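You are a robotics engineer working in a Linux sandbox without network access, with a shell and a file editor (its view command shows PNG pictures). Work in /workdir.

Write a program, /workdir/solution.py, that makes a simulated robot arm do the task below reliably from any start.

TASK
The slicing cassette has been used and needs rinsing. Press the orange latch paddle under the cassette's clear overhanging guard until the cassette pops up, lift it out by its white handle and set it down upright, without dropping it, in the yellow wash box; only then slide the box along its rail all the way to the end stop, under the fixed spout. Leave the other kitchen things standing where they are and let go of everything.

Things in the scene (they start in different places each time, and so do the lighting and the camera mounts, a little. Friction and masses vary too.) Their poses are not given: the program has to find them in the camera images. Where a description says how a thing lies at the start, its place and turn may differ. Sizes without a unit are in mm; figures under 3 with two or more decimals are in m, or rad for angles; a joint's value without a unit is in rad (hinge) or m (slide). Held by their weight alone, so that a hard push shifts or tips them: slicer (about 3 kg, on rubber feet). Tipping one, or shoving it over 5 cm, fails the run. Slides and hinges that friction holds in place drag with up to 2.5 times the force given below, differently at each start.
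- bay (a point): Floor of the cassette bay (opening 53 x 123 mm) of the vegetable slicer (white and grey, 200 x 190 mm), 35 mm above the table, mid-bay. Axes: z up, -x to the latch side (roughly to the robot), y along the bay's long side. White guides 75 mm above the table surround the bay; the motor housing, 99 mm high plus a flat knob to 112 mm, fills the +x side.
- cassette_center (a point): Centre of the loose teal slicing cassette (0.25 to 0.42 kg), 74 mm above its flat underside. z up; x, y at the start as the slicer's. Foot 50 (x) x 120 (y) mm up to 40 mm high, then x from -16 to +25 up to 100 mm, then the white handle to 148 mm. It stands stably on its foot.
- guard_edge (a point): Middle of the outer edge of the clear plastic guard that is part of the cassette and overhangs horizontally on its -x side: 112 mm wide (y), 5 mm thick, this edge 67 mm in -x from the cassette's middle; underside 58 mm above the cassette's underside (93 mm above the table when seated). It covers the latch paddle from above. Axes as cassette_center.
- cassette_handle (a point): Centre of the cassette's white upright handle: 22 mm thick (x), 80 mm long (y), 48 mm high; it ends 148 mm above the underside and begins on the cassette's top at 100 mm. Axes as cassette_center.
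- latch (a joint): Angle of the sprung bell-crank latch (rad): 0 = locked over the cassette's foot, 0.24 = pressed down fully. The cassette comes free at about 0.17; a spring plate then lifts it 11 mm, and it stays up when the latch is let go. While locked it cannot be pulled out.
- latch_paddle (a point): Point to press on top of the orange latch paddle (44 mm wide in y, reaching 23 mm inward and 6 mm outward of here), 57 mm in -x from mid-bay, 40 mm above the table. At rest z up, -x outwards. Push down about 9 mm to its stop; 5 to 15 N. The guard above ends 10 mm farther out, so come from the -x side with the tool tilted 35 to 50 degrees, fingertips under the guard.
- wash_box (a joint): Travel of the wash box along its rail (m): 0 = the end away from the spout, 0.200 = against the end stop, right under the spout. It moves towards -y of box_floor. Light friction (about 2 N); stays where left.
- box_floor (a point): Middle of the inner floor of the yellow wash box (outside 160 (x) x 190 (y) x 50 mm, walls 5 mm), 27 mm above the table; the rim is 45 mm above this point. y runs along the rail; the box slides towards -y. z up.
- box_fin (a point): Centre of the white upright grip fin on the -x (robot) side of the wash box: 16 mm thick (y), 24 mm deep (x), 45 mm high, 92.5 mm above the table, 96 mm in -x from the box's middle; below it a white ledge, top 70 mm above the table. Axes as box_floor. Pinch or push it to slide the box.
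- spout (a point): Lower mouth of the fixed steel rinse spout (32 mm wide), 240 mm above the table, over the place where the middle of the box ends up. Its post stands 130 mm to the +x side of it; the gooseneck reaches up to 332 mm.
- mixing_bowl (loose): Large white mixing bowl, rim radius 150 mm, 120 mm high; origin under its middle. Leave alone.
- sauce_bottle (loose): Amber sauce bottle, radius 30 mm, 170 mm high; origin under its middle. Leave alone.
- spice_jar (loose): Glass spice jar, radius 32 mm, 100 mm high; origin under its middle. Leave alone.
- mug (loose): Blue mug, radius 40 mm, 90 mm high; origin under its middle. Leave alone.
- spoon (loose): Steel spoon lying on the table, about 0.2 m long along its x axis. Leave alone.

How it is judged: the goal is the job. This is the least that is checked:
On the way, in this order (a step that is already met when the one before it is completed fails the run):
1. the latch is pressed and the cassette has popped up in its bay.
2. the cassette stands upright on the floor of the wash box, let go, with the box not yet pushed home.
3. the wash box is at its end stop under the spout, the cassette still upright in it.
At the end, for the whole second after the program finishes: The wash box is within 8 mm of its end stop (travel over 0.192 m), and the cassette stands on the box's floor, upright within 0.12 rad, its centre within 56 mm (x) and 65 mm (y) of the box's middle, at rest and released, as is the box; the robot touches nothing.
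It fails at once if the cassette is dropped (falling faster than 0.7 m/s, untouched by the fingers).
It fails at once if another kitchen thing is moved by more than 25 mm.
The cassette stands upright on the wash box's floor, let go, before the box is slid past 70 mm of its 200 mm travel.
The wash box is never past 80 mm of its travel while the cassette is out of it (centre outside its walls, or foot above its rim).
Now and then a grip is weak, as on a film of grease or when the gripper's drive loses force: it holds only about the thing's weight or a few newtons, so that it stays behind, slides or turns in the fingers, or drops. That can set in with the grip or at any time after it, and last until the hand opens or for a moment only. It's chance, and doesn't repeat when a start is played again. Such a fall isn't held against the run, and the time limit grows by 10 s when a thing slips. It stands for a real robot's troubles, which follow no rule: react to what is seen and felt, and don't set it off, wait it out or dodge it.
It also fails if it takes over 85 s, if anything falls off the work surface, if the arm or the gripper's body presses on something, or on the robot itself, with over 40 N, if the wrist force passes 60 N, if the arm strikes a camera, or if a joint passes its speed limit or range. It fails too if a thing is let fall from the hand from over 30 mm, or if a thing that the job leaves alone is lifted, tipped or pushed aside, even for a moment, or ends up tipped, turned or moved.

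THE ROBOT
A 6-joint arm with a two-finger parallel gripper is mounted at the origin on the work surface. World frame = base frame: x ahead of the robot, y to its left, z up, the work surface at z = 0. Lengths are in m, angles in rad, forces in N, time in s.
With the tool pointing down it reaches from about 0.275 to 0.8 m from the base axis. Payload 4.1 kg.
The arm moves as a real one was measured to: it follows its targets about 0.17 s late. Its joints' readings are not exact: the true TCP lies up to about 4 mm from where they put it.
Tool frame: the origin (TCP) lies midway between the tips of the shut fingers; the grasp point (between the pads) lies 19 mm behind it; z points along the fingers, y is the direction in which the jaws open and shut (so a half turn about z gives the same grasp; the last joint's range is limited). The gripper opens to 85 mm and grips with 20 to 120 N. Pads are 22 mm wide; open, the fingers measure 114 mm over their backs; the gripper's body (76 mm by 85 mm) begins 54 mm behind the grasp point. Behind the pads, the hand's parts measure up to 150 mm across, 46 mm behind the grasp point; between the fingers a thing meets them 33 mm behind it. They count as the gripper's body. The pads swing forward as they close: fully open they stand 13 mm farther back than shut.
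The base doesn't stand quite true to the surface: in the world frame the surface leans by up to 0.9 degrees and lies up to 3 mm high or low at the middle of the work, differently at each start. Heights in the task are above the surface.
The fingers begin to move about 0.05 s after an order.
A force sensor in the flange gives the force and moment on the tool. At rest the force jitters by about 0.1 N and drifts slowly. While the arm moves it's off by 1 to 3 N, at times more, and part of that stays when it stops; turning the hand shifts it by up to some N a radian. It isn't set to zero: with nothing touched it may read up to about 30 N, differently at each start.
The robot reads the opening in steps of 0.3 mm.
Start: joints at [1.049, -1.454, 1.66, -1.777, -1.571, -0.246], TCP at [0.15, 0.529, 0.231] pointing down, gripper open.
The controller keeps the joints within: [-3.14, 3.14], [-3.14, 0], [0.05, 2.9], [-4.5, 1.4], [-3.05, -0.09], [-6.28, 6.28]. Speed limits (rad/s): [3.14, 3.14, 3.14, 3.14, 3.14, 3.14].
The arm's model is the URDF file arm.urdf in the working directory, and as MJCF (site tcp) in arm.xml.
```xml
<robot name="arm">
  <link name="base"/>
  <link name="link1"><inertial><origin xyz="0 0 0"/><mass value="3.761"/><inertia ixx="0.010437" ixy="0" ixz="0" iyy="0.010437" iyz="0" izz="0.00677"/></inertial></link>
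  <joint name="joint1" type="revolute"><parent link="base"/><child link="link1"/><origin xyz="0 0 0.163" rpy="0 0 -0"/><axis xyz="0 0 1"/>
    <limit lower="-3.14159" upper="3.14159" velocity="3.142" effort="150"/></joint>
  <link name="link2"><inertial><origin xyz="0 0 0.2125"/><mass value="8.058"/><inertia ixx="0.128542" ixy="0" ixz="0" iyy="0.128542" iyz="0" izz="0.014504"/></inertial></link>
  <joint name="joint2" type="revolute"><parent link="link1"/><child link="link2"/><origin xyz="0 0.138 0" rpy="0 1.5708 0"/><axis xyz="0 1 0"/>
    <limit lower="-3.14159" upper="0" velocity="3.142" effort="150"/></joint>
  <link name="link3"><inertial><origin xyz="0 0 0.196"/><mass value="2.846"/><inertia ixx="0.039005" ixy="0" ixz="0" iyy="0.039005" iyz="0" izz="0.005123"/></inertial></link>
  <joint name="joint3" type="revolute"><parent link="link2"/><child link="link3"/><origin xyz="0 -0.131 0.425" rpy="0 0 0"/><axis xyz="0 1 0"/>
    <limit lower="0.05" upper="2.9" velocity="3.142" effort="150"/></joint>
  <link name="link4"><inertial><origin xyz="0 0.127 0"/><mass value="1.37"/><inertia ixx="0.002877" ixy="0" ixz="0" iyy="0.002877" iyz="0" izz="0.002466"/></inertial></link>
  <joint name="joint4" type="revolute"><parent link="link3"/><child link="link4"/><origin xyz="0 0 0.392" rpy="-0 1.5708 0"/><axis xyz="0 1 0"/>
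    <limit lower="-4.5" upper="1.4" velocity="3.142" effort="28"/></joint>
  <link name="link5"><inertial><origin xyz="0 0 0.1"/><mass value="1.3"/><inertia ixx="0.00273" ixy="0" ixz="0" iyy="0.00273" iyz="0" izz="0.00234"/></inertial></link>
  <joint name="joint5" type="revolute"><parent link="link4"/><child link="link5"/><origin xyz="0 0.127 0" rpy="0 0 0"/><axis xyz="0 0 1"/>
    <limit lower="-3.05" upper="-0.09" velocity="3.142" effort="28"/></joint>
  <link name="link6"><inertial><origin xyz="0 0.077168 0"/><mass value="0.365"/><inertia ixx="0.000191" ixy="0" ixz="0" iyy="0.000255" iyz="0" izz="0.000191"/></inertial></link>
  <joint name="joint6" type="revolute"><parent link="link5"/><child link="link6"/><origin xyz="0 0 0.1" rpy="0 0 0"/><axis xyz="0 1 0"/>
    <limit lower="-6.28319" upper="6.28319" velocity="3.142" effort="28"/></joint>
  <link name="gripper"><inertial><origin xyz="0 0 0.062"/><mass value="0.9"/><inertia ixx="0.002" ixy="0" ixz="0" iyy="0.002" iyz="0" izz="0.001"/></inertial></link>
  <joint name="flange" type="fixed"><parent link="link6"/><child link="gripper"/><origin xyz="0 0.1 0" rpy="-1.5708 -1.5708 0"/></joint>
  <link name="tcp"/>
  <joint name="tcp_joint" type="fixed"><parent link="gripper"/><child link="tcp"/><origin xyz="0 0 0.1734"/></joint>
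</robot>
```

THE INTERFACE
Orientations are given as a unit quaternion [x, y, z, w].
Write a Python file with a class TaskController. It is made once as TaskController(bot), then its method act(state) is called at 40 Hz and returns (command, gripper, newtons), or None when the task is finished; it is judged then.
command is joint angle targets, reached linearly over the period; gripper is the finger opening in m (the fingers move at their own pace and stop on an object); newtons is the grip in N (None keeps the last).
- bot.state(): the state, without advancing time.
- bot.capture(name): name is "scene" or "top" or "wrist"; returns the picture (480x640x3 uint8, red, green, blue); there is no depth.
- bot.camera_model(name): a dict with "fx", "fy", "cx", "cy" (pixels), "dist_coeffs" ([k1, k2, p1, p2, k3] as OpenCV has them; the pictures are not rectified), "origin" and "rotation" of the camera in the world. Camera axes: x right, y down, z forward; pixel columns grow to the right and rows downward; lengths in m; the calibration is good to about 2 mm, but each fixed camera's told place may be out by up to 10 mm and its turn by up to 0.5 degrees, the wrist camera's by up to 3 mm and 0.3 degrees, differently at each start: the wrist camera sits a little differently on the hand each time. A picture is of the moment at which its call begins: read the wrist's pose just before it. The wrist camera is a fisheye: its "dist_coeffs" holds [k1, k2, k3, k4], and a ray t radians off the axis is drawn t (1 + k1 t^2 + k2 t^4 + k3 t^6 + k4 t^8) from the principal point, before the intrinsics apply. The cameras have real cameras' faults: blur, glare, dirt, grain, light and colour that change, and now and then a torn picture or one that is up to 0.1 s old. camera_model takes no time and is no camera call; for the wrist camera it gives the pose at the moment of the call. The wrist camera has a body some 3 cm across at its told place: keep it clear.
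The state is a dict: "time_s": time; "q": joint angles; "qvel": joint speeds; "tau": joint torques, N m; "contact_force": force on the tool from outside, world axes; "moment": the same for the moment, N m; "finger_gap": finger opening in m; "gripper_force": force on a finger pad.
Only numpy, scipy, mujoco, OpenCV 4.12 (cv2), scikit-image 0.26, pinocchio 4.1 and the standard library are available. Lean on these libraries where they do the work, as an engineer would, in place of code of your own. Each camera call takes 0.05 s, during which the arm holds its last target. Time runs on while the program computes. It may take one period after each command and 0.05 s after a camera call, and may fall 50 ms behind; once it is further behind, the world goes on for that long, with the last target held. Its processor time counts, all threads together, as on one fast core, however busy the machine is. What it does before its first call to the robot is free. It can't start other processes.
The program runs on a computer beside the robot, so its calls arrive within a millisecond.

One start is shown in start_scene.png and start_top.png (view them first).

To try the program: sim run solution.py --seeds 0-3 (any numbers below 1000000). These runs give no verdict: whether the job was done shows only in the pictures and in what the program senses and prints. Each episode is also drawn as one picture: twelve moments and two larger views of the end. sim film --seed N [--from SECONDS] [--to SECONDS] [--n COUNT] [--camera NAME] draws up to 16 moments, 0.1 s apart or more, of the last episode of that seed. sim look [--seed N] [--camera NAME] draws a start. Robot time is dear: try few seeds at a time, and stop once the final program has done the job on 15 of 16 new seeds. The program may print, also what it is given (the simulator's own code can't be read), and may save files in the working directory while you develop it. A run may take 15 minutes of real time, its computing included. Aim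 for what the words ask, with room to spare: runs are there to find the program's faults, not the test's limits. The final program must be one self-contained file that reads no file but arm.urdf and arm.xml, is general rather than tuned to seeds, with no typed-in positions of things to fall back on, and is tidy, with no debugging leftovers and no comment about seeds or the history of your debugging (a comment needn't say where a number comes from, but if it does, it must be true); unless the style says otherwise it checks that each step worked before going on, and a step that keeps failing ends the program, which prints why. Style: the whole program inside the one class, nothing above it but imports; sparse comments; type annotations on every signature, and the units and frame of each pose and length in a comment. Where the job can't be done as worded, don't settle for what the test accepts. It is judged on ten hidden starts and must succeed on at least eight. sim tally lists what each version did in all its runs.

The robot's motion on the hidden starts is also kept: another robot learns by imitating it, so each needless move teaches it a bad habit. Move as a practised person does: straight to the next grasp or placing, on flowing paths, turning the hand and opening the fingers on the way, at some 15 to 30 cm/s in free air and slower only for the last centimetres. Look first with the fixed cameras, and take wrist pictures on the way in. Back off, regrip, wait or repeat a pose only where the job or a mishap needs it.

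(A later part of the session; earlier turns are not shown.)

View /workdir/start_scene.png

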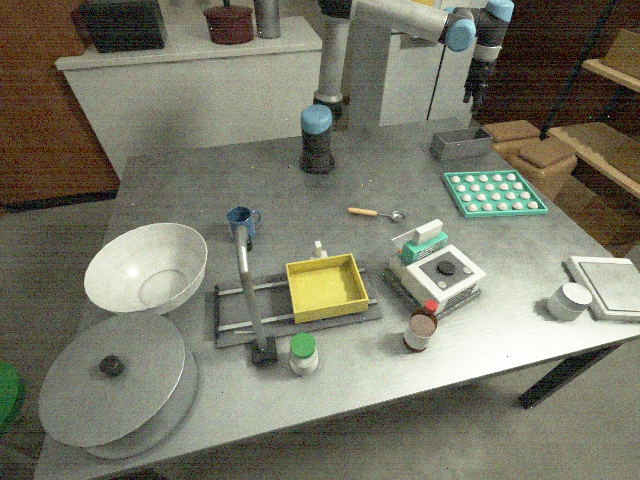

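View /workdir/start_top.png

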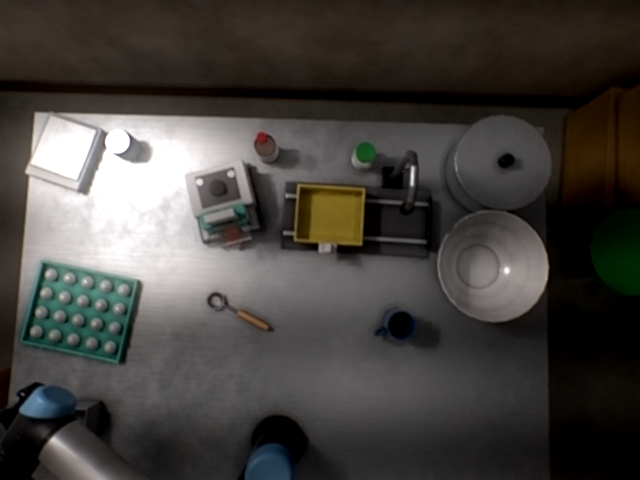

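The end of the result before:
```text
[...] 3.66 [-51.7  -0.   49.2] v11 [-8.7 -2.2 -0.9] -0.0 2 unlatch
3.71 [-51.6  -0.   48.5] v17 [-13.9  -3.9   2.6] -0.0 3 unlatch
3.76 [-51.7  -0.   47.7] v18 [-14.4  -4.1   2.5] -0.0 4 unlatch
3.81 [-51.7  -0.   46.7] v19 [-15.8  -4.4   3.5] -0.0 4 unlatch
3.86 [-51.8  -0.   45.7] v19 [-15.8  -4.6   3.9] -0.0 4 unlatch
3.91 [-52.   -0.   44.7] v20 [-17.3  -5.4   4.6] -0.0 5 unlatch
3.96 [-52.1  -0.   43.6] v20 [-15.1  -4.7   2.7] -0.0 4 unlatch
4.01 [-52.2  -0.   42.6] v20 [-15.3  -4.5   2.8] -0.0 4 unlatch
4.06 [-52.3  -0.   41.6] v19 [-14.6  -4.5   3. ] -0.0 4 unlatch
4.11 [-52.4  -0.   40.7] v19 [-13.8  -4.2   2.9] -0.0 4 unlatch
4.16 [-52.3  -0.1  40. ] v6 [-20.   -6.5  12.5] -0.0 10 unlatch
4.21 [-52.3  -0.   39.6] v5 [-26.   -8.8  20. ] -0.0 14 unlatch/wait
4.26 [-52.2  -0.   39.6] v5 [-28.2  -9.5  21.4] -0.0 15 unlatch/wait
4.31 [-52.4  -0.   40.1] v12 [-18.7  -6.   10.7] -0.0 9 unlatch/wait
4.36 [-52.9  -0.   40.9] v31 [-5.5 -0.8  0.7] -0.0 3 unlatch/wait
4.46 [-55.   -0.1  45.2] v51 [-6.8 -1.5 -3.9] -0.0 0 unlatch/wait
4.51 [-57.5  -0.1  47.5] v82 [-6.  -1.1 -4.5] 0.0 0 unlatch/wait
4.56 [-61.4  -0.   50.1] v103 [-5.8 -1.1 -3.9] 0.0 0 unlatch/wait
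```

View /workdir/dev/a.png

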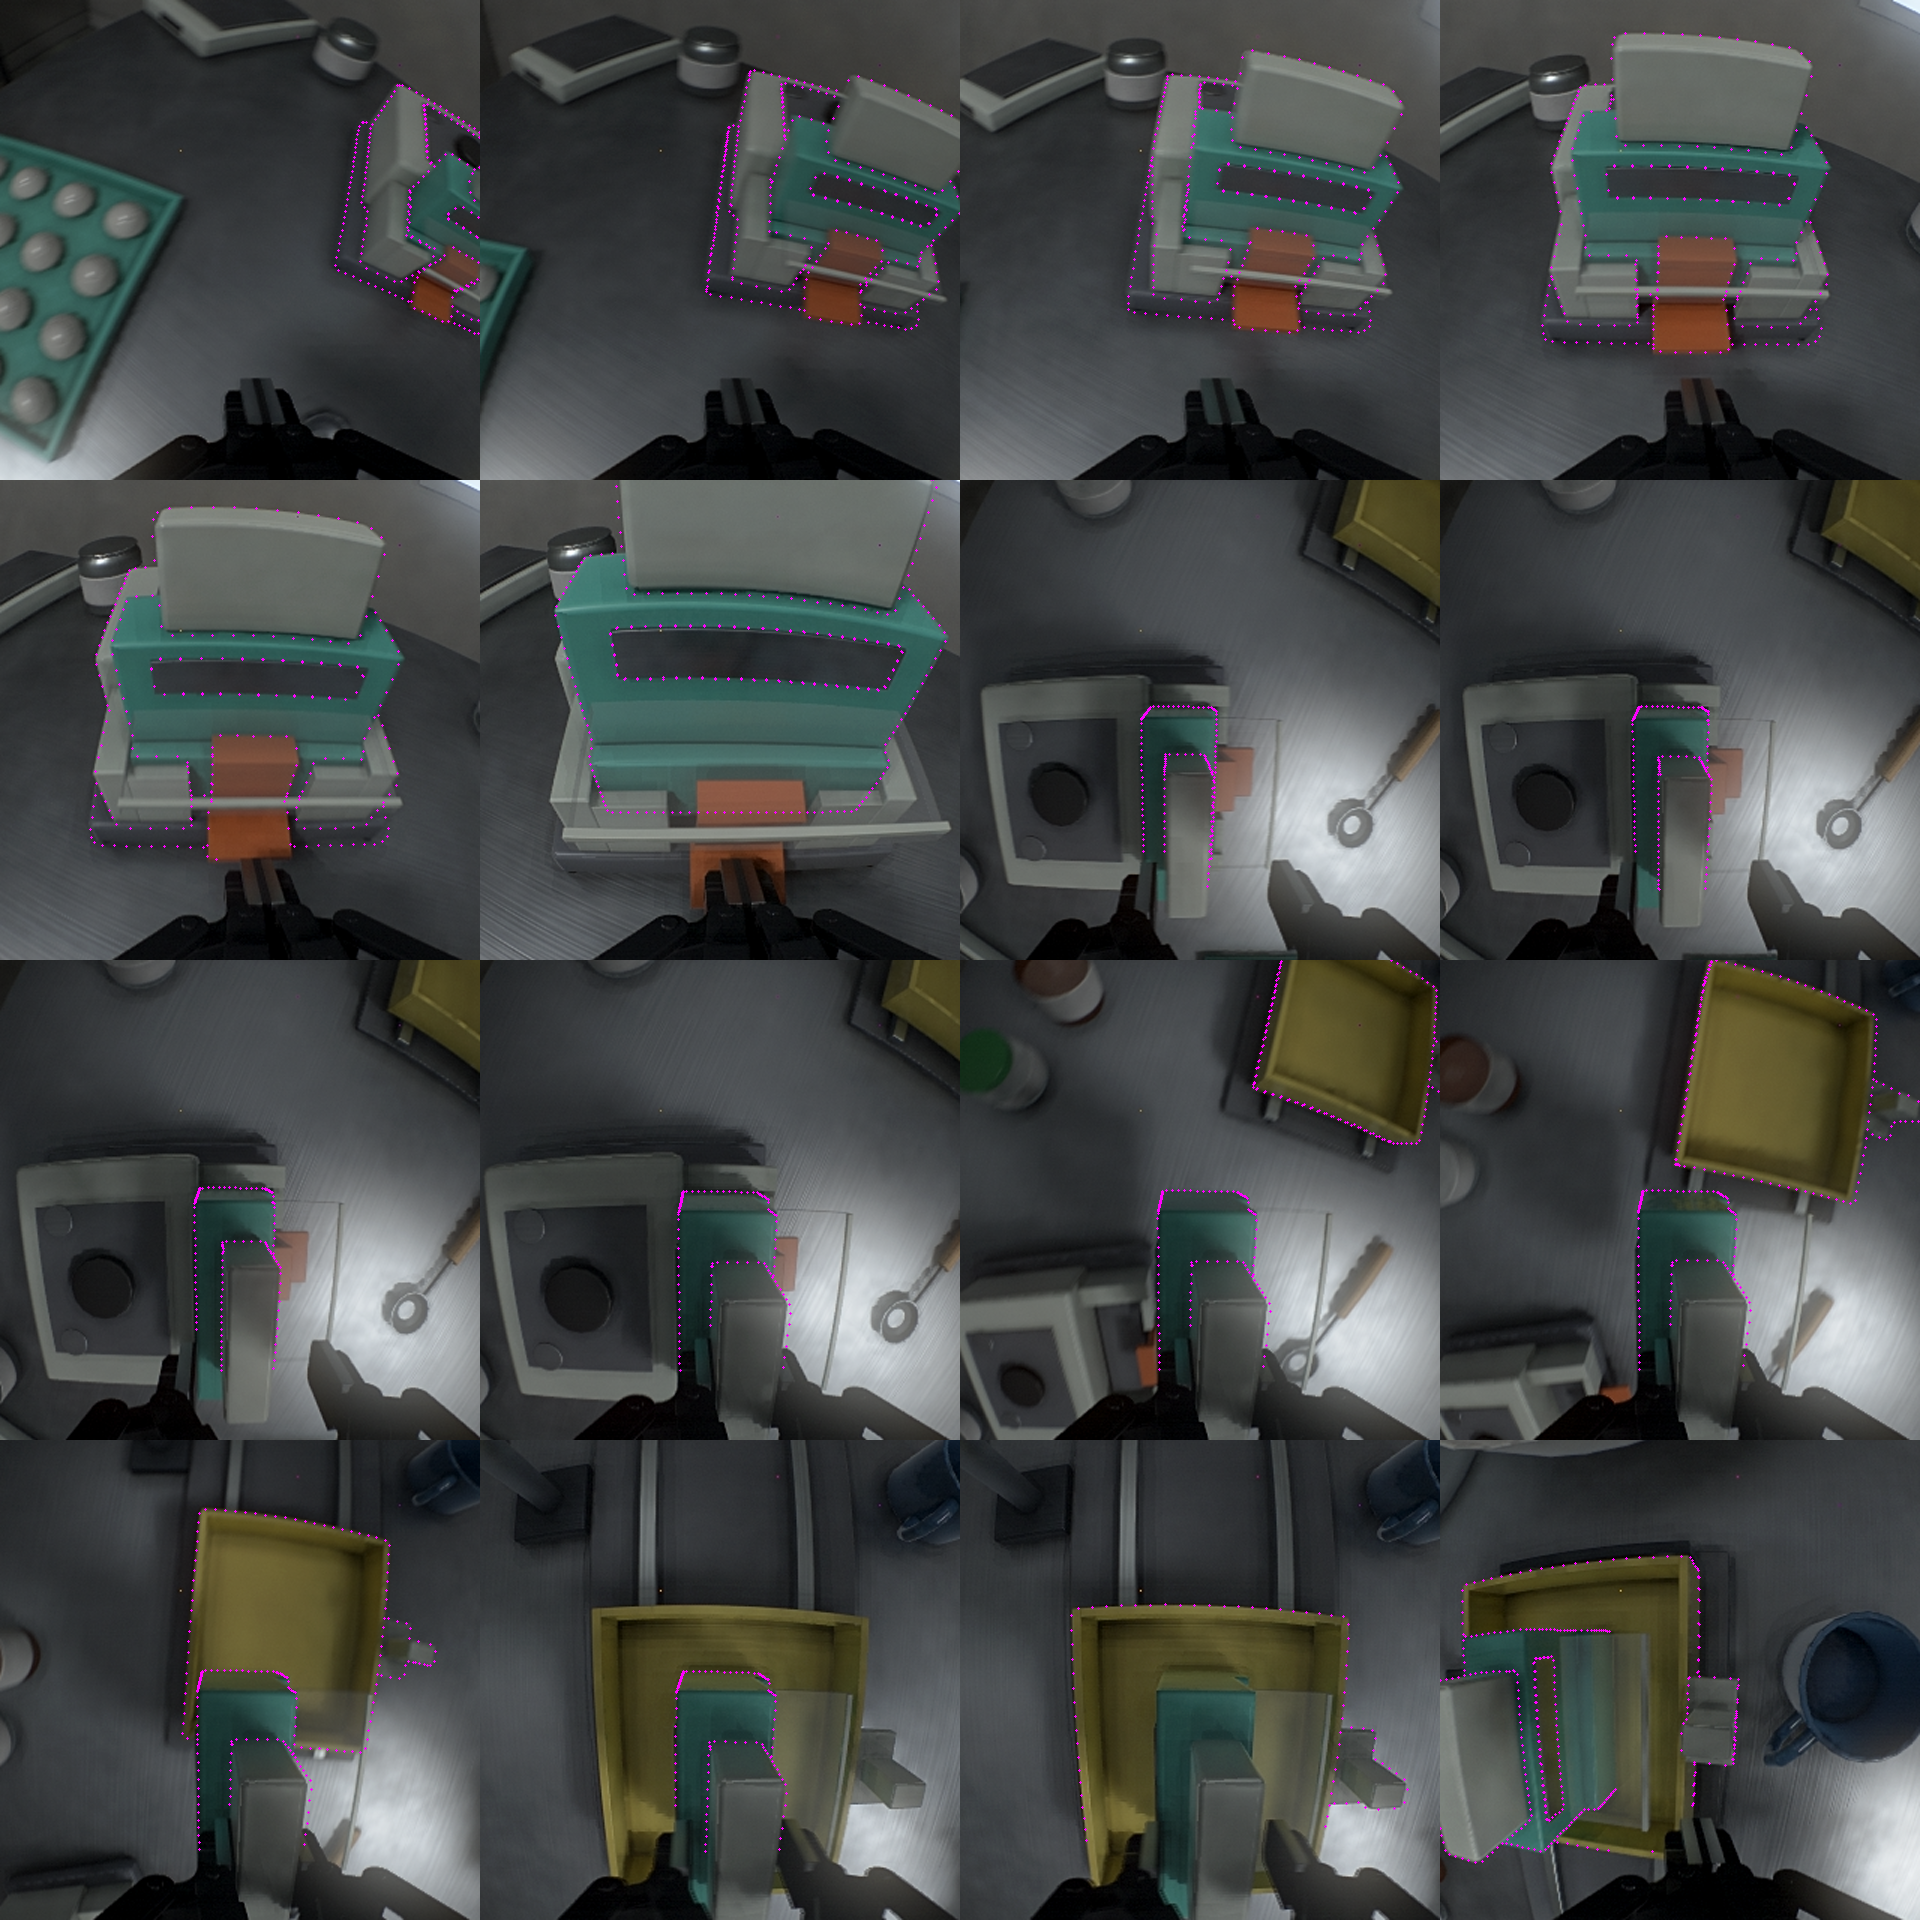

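```bash
cd /workdir; PYTHONPATH=dev python3 - <<'E'
from ed import *
func("cast",'''
    def cast(self, view: SimpleNamespace, rays: np.ndarray,
             bodies: Sequence[tuple]) -> tuple[np.ndarray, np.ndarray, np.ndarray]:
        """Distance (m), colour and cosine of incidence where rays first meet (shape, world pose) bodies."""
        depth, colour, facing = np.full(len(rays), np.inf), np.full(len(rays), self.UNKNOWN), np.ones(len(rays))
        for shape, pose in bodies:
            eye = (view.frame[:3, 3] - pose[:3, 3]) @ pose[:3, :3]
            local = (pose[:3, :3].T @ rays.T + 1e-12).astype(np.float32)
            a = (shape.low - eye).T.astype(np.float32, order="C")[..., None] / local[:, None]
            b = (shape.high - eye).T.astype(np.float32, order="C")[..., None] / local[:, None]
            faces = np.minimum(a, b)
            enter, leave = faces.max(axis=0), np.maximum(a, b).min(axis=0)
            enter[(enter > leave) | (enter < 0)] = np.inf
            hit = np.flatnonzero(enter.min(axis=0) < depth)
            block = enter[:, hit].argmin(axis=0)
            depth[hit], colour[hit] = enter[block, hit], shape.colour[block]
            facing[hit] = np.abs(local[faces[:, block, hit].argmax(axis=0), hit])
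        return depth, colour, facing

    def paint(self, view: SimpleNamespace, rays: np.ndarray, bodies: Sequence[tuple]) -> np.ndarray:
        """Expected brightness and hue along rays; a face seen edge-on mostly mirrors its surroundings."""
        _, colour, facing = self.cast(view, rays, bodies)
        own = np.where(facing < 0.22, 0.3, 1.0).astype(np.float32)[:, None]
        return (own * self.PALETTE[colour] + (1 - own) * self.PALETTE[self.UNKNOWN]) @ self.OPPONENT.T
''')
rep('''        behind, ahead = (self.cast(view, self.rays(view, pixels[seen] + side * normals), bodies)[1]
                         for side in (-1, 1))
        edge = behind != ahead
''','''        behind, ahead = (self.paint(view, self.rays(view, pixels[seen] + side * normals), bodies) for side in (-1, 1))
        edge = np.linalg.norm(ahead - behind, axis=1) > 21
''')
rep("((self.PALETTE[ahead] - self.PALETTE[behind]) @ self.OPPONENT.T)[edge]","(ahead - behind)[edge]")
rep("self.PALETTE[self.cast(view, rays, [(shape, pose)])[1]] @ self.OPPONENT.T * weights","self.paint(view, rays, [(shape, pose)]) * weights")
E
cat >> dev/u.py <<'E'
def run(s): return pickle.load(open(f'/workdir/data/r{s}.pkl','rb'))
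def getview(v,d,i):
    n,im,m,st=d['pics'][i];v.bot=Fake({n:([im],m),'state':st});w=v.look(n);w.raw=im;return w
E
cat > dev/t4.py <<'E'
from u import *;from solution import TaskController as T
v=T(Fake(load(0)));ims=[]
pop=v.shape(v.SLICER+[(*b[:4],b[4]+46,b[5]+46,b[6]) for b in v.CASSETTE])
for s in range(1,8):
    d=run(s);v.slicer=d['slicer'];v.box=[f[3] for f in d['fits'] if f[1]=='box_shape'][3]
    c=[f[3] for f in d['fits'] if f[0]==7][0];print(s,ps(c))
    for i in (8,9,10):
        w=getview(v,d,i);p,q=v.fit(w,v.cassette_shape,c,(.003,.003,.003,.008,.008,.015),v.fixtures());p2,q2=v.fit(w,pop,c,(.003,.003,.003,.008,.008,.015));print('   ',ps(p),'%.2f'%q,ps(p2),'%.2f'%q2)
    w=getview(v,d,11);held=np.linalg.inv(v.hand((0,0,.108),spin=np.pi/2))
    for i in ((11,12,13,14) if s<7 else (11,12,17,18,19,20)):
        w=getview(v,d,i);o=[]
        for dz in (0,-.015):
            p,q=v.fit(w,v.cassette_shape,w.tool@held@v.pose((0,0,-dz)),(0.002, 0.004, 0.01, 0.02, 0.01, 0.005),v.fixtures());o.append('%s %.2f'%(ps(np.linalg.inv(p)@w.tool@np.linalg.inv(v.hand((0,0,0),spin=np.pi/2))),q))
        print('     held',*o)
        if i in(11,14,20): ims.append(draw(v,w,[(v.cassette_shape,p)],80,3,(335,260)))
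sheet(ims,4)
E
python3 dev/t4.py; python3 dev/show.py 7 l 6.6 8.7 3
```

View /workdir/dev/a.png

```text
1 [629.2 258.   41.1] [ 0.3  0.7 21.4]
    [633.9 259.   40.6] [ 0.3  1.  21.5] 0.75 [632.9 258.3  40.5] [ 0.2  0.9 22. ] 0.19
    [633.7 258.7  41.2] [ 0.3  1.  21.8] 0.70 [634.1 257.1  40.1] [ 0.4  1.1 20.6] 0.25
    [633.7 258.8  40.7] [ 0.3  1.1 21.6] 0.56 [633.2 258.3  40.3] [ 0.2  0.9 22. ] 0.22
     held [ -2.6   1.  108.3] [-0.  -0.5 -0. ] 0.52 [ -2.5   1.7 107.2] [-0.5 -0.3 -0. ] 0.45
     held [ -2.7   1.5 108. ] [-0.2 -0.4  0. ] 0.43 [ -2.9   1.7 106.6] [-0.3 -0.5  0. ] 0.43
     held [ -2.6   1.6 108.5] [-0.3 -0.3 -0. ] 0.41 [ -2.6   1.7 107.3] [-0.4 -0.3 -0. ] 0.46
     held [ -2.8   1.9 107. ] [-0.3 -0.3 -0. ] 0.67 [ -2.9   2.  106.1] [-0.4 -0.3 -0. ] 0.67
2 [654.5 216.1  43.9] [ 0.7 -0.8 25.4]
    [656.3 219.   43.8] [ 0.6 -0.5 25.7] 0.66 [649.5 213.8  41.7] [ 0.7 -0.9 25.8] 0.28
    [656.3 219.   44.2] [ 0.6 -0.6 25.9] 0.64 [651.  214.8  40.5] [ 0.6 -0.8 25.9] 0.17
    [656.2 219.2  44.5] [ 0.7 -0.7 26. ] 0.71 [657.2 216.3  42.1] [ 0.8 -0.6 25.1] 0.32
     held [ -0.8   1.4 106.3] [-0.3 -0.1 -0. ] 0.54 [ -0.9   1.5 105.5] [-0.4 -0.1 -0. ] 0.56
     held [ -0.7   1.1 107.5] [-0.3 -0.1  0. ] 0.56 [ -0.7   1.3 106.3] [-0.4 -0.1 -0. ] 0.55
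     held [ -0.8   1.3 107.1] [-0.4 -0.3  0. ] 0.69 [ -0.8   1.4 106.2] [-0.5 -0.3  0. ] 0.73
     held [ -0.9   0.3 114.3] [-0.2 -0.4  0. ] 0.67 [ -0.7   1.3 106.6] [-0.5 -0.3  0. ] 0.78
3 [570.2 297.7  43.1] [ 0.  -0.7 22.7]
    [572.7 298.   42.3] [ 0.1 -0.6 23.1] 0.75 [573.1 296.9  42.7] [ 0.2 -0.5 22.2] 0.25
    [572.4 297.8  42.9] [ 0.  -0.5 23.3] 0.66 [574.  297.2  42.4] [ 0.1 -0.4 22.2] 0.23
    [572.4 297.8  43. ] [ 0.1 -0.6 23.1] 0.65 [572.3 299.6  43. ] [-0.  -0.6 22.8] 0.20
     held [ -1.1  -2.7 107.1] [-0.7 -0.1 -0. ] 0.54 [ -1.2  -4.  102.5] [ 0.1 -0.1 -0. ] 0.51
     held [ -1.1  -3.3 107.3] [-0.5  0.2 -0.1] 0.58 [ -1.3  -3.6 100.1] [-0.   0.1 -0.1] 0.52
     held [ -1.1  -2.7 106.8] [-0.6  0.3 -0.1] 0.62 [ -1.1  -2.8 103.1] [-0.5  0.2 -0.1] 0.57
     held [ -0.9   6.2 108.4] [-0.7 -0.2  0.1] 0.75 [ -1.1  -2.1 101.8] [-0.8  0.3 -0.1] 0.57
4 [659.9 254.1  42.4] [-0.3  0.5  9.8]
    [659.6 253.2  41.6] [-0.2  0.5 10.1] 0.82 [657.5 251.4  41.5] [-0.1  0.4  9.2] 0.25
    [659.3 253.1  40.7] [-0.3  0.7 10.2] 0.68 [660.  251.1  41.5] [-0.2  0.5  9.4] 0.28
    [659.6 253.1  40.8] [-0.3  0.7 10. ] 0.65 [659.9 251.4  40.9] [-0.1  0.6  9.4] 0.27
     held [ -1.1  -0.2 110.2] [ 0.2 -0.2  0. ] 0.70 [ -1.1   0.2 108.3] [ 0.1 -0.2 -0. ] 0.70
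     held [ -1.2  -0.1 109.9] [ 0.2 -0.2 -0. ] 0.74 [ -1.3   0.1 109.1] [ 0.1 -0.3 -0. ] 0.75
     held [ -1.1  -0.2 109.9] [ 0.1 -0.2 -0. ] 0.73 [ -1.2  -0.1 109. ] [ 0.1 -0.3 -0. ] 0.74
     held [ -1.1   1.3 107.9] [-0.7 -0.2  0. ] 0.69 [ -1.1   1.  107.2] [-0.4 -0.2 -0. ] 0.71
5 [632.5 324.6  48. ] [ 0.9 -0.3 21.8]
    [632.  322.8  47.2] [ 0.9 -0.2 22.2] 0.86 [633.1 321.6  47.1] [ 1.  -0.2 21.1] 0.23
    [632.2 322.7  47. ] [ 0.9 -0.2 22.4] 0.56 [632.3 324.3  48.9] [ 0.9 -0.5 21.9] 0.23
    [632.2 322.7  46.8] [ 0.9 -0.2 22.3] 0.58 [633.4 323.8  46.1] [ 0.8 -0.1 22.5] 0.22
     held [ -0.6   1.5 108.2] [-0.3 -0.1  0. ] 0.51 [ -1.2   1.8 105. ] [-0.3 -0.1 -0. ] 0.54
     held [ -0.4   1.3 109. ] [-0.5 -0.1  0. ] 0.58 [ -0.6   1.4 107.4] [-0.6 -0.1  0. ] 0.58
     held [ -0.5   1.2 108.6] [-0.4 -0.1  0. ] 0.66 [ -0.5   1.2 107.9] [-0.5 -0.1  0. ] 0.67
     held [ -0.5   1.4 108.7] [-0.4 -0.1  0. ] 0.61 [ -0.9   1.7 106.3] [-0.5 -0.1  0. ] 0.62
6 [610.9 260.8  47.2] [ 0.2  0.4 20.1]
    [613.4 262.2  47.9] [ 0.3  0.4 20.3] 0.80 [612.9 262.7  47.5] [ 0.1  0.5 20.6] 0.28
    [613.3 262.2  47.1] [ 0.3  0.4 20.4] 0.63 [612.4 262.4  46.2] [ 0.1  0.5 20.7] 0.30
    [613.1 262.   46.7] [ 0.2  0.6 20.4] 0.55 [613.  262.4  46.8] [ 0.1  0.4 20.6] 0.34
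     held [ -0.5   0.8 110.3] [ 0.1 -0.2 -0. ] 0.65 [ -0.5   1.  109.2] [-0.  -0.2  0. ] 0.67
     held [ -0.5   1.2 110.7] [-0.1  0.  -0. ] 0.65 [ -0.6   1.2 109.6] [-0.1 -0.1 -0. ] 0.67
     held [ -0.4   0.7 110.3] [ 0.1 -0.1 -0. ] 0.75 [ -0.5   0.8 109.3] [ 0.  -0.2 -0. ] 0.74
     held [ -0.5   1.4 110.5] [-0.4 -0.   0. ] 0.70 [ -0.6   1.  109.1] [-0.1 -0.2  0. ] 0.74
7 [639.2 305.3  49.8] [ 0.1 -0.3  5.5]
    [642.6 304.6  48.6] [ 0.2 -0.2  6. ] 0.80 [642.  303.5  48.4] [0.2 0.  5.1] 0.29
    [642.  304.3  48.9] [0.1 0.1 6.2] 0.76 [642.5 303.6  48.2] [ 0.3 -0.   5. ] 0.24
    [642.1 304.6  49.1] [ 0.1 -0.   6.3] 0.69 [642.4 305.6  50.3] [-0.1 -0.2  6. ] 0.19
     held [ -1.7  -2.2 107.8] [-0.7 -0.3 -0. ] 0.51 [ -1.8  -2.4 106. ] [-0.5 -0.3 -0.1] 0.47
     held [ -1.8  -2.4 107.8] [-0.5 -0.3 -0. ] 0.47 [ -1.8  -2.3 105.9] [-0.5 -0.3 -0.1] 0.49
     held [ -1.8   0.4 110.2] [-0.  -0.3  0. ] 0.64 [ -1.8  -0.1 108.4] [-0.4 -0.3  0. ] 0.60
     held [ -2.1   0.1 114.6] [-0.5 -0.4  0. ] 0.54 [ -1.9   0.4 107.6] [-0.8 -0.3  0. ] 0.64
     held [ -2.1   0.  115. ] [-0.5 -0.4  0. ] 0.56 [ -2.2   0.1 114. ] [-0.6 -0.5  0. ] 0.59
     held [ -2.1   0.  114.7] [-1.4 -0.3 -0. ] 0.65 [ -2.2   0.1 113.9] [-1.5 -0.4 -0. ] 0.68
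6.61 [  1.9   5.7 157.6] v34 [-4.2 -3.9  0.7] 49.9 0 grasp
6.68 [  2.2   6.2 155.9] v14 [-4.3 -3.5  0.1] 44.2 0 grasp
6.76 [  2.3   6.4 155.3] v6 [-4.3 -4.   0.1] 33.1 0 grasp
6.83 [  2.2   6.5 155. ] v40 [-11.1  -5.3   6.4] 22.0 24 grasp
6.91 [  1.8   6.5 154.8] v0 [-12.9  -5.4   4.1] 21.4 60 lift/wait
6.98 [  1.7   6.5 154.9] v1 [-10.8  -5.2  -0.5] 21.4 60 lift/wait
7.06 [  1.7   6.5 156.1] v29 [-9.7 -4.9 -3. ] 21.4 60 lift/wait
7.13 [  1.7   6.5 159.3] v60 [-7.6 -4.  -6.7] 21.4 59 lift/wait
7.21 [  1.8   6.5 165.2] v94 [-7.1 -4.2 -6.6] 21.4 59 lift/wait
7.33 [  2.    6.5 179.9] v133 [-6.6 -4.  -5.6] 21.4 59 lift/wait
7.41 [  2.2   6.7 182.9] v64 [-12.1  -4.6   2.3] 21.4 60 lift/wait
7.48 [  1.8   6.6 176.8] v74 [-6.1 -4.  -3.3] 21.4 60 lift/sight_held/glance
7.61 [  1.7   6.5 171.7] v20 [-4.8 -3.6 -2.3] 21.4 60 lift/set_down
7.68 [  1.7   6.5 170.7] v9 [-4.8 -3.7 -2.2] 21.4 60 lift/set_down
7.76 [  1.6   7.1 170. ] v15 [-4.5 -3.6 -3. ] 21.4 59 lift/set_down/feel
7.83 [  1.3   8.4 169.2] v25 [-2.8 -3.4 -3.7] 21.4 60 lift/set_down/feel
7.91 [  1.   10.4 168. ] v32 [-2.1 -0.7 -3.3] 21.4 60 lift/set_down/feel
7.98 [  0.9  11.9 166.7] v23 [-1.3 -0.  -2. ] 21.4 60 lift/set_down/feel
8.06 [  0.7  12.6 165.2] v20 [-1.5  0.9 -2. ] 21.4 60 lift/set_down/feel
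8.13 [  0.6  12.9 163.7] v19 [-1.9  1.4 -1.7] 21.4 60 lift/set_down/feel
8.21 [  0.6  13.  162.3] v20 [-1.9  1.6 -1.9] 21.4 60 lift/set_down/feel
8.28 [  0.6  13.  160.8] v20 [-1.5  1.6 -1.8] 21.4 60 lift/set_down/feel
8.36 [  0.6  13.1 159.3] v19 [-1.1  1.8 -1.9] 21.4 60 lift/set_down/feel
8.43 [  0.7  13.  158.1] v13 [-3.9  1.   4.2] 21.4 60 release/wait
8.51 [  0.5  12.9 157. ] v21 [-4.2 -3.1  0.5] 23.8 0 release/wait
8.58 [  0.5  12.7 157.1] v9 [-4.5 -3.7  0.9] 34.7 0 release/glance
```

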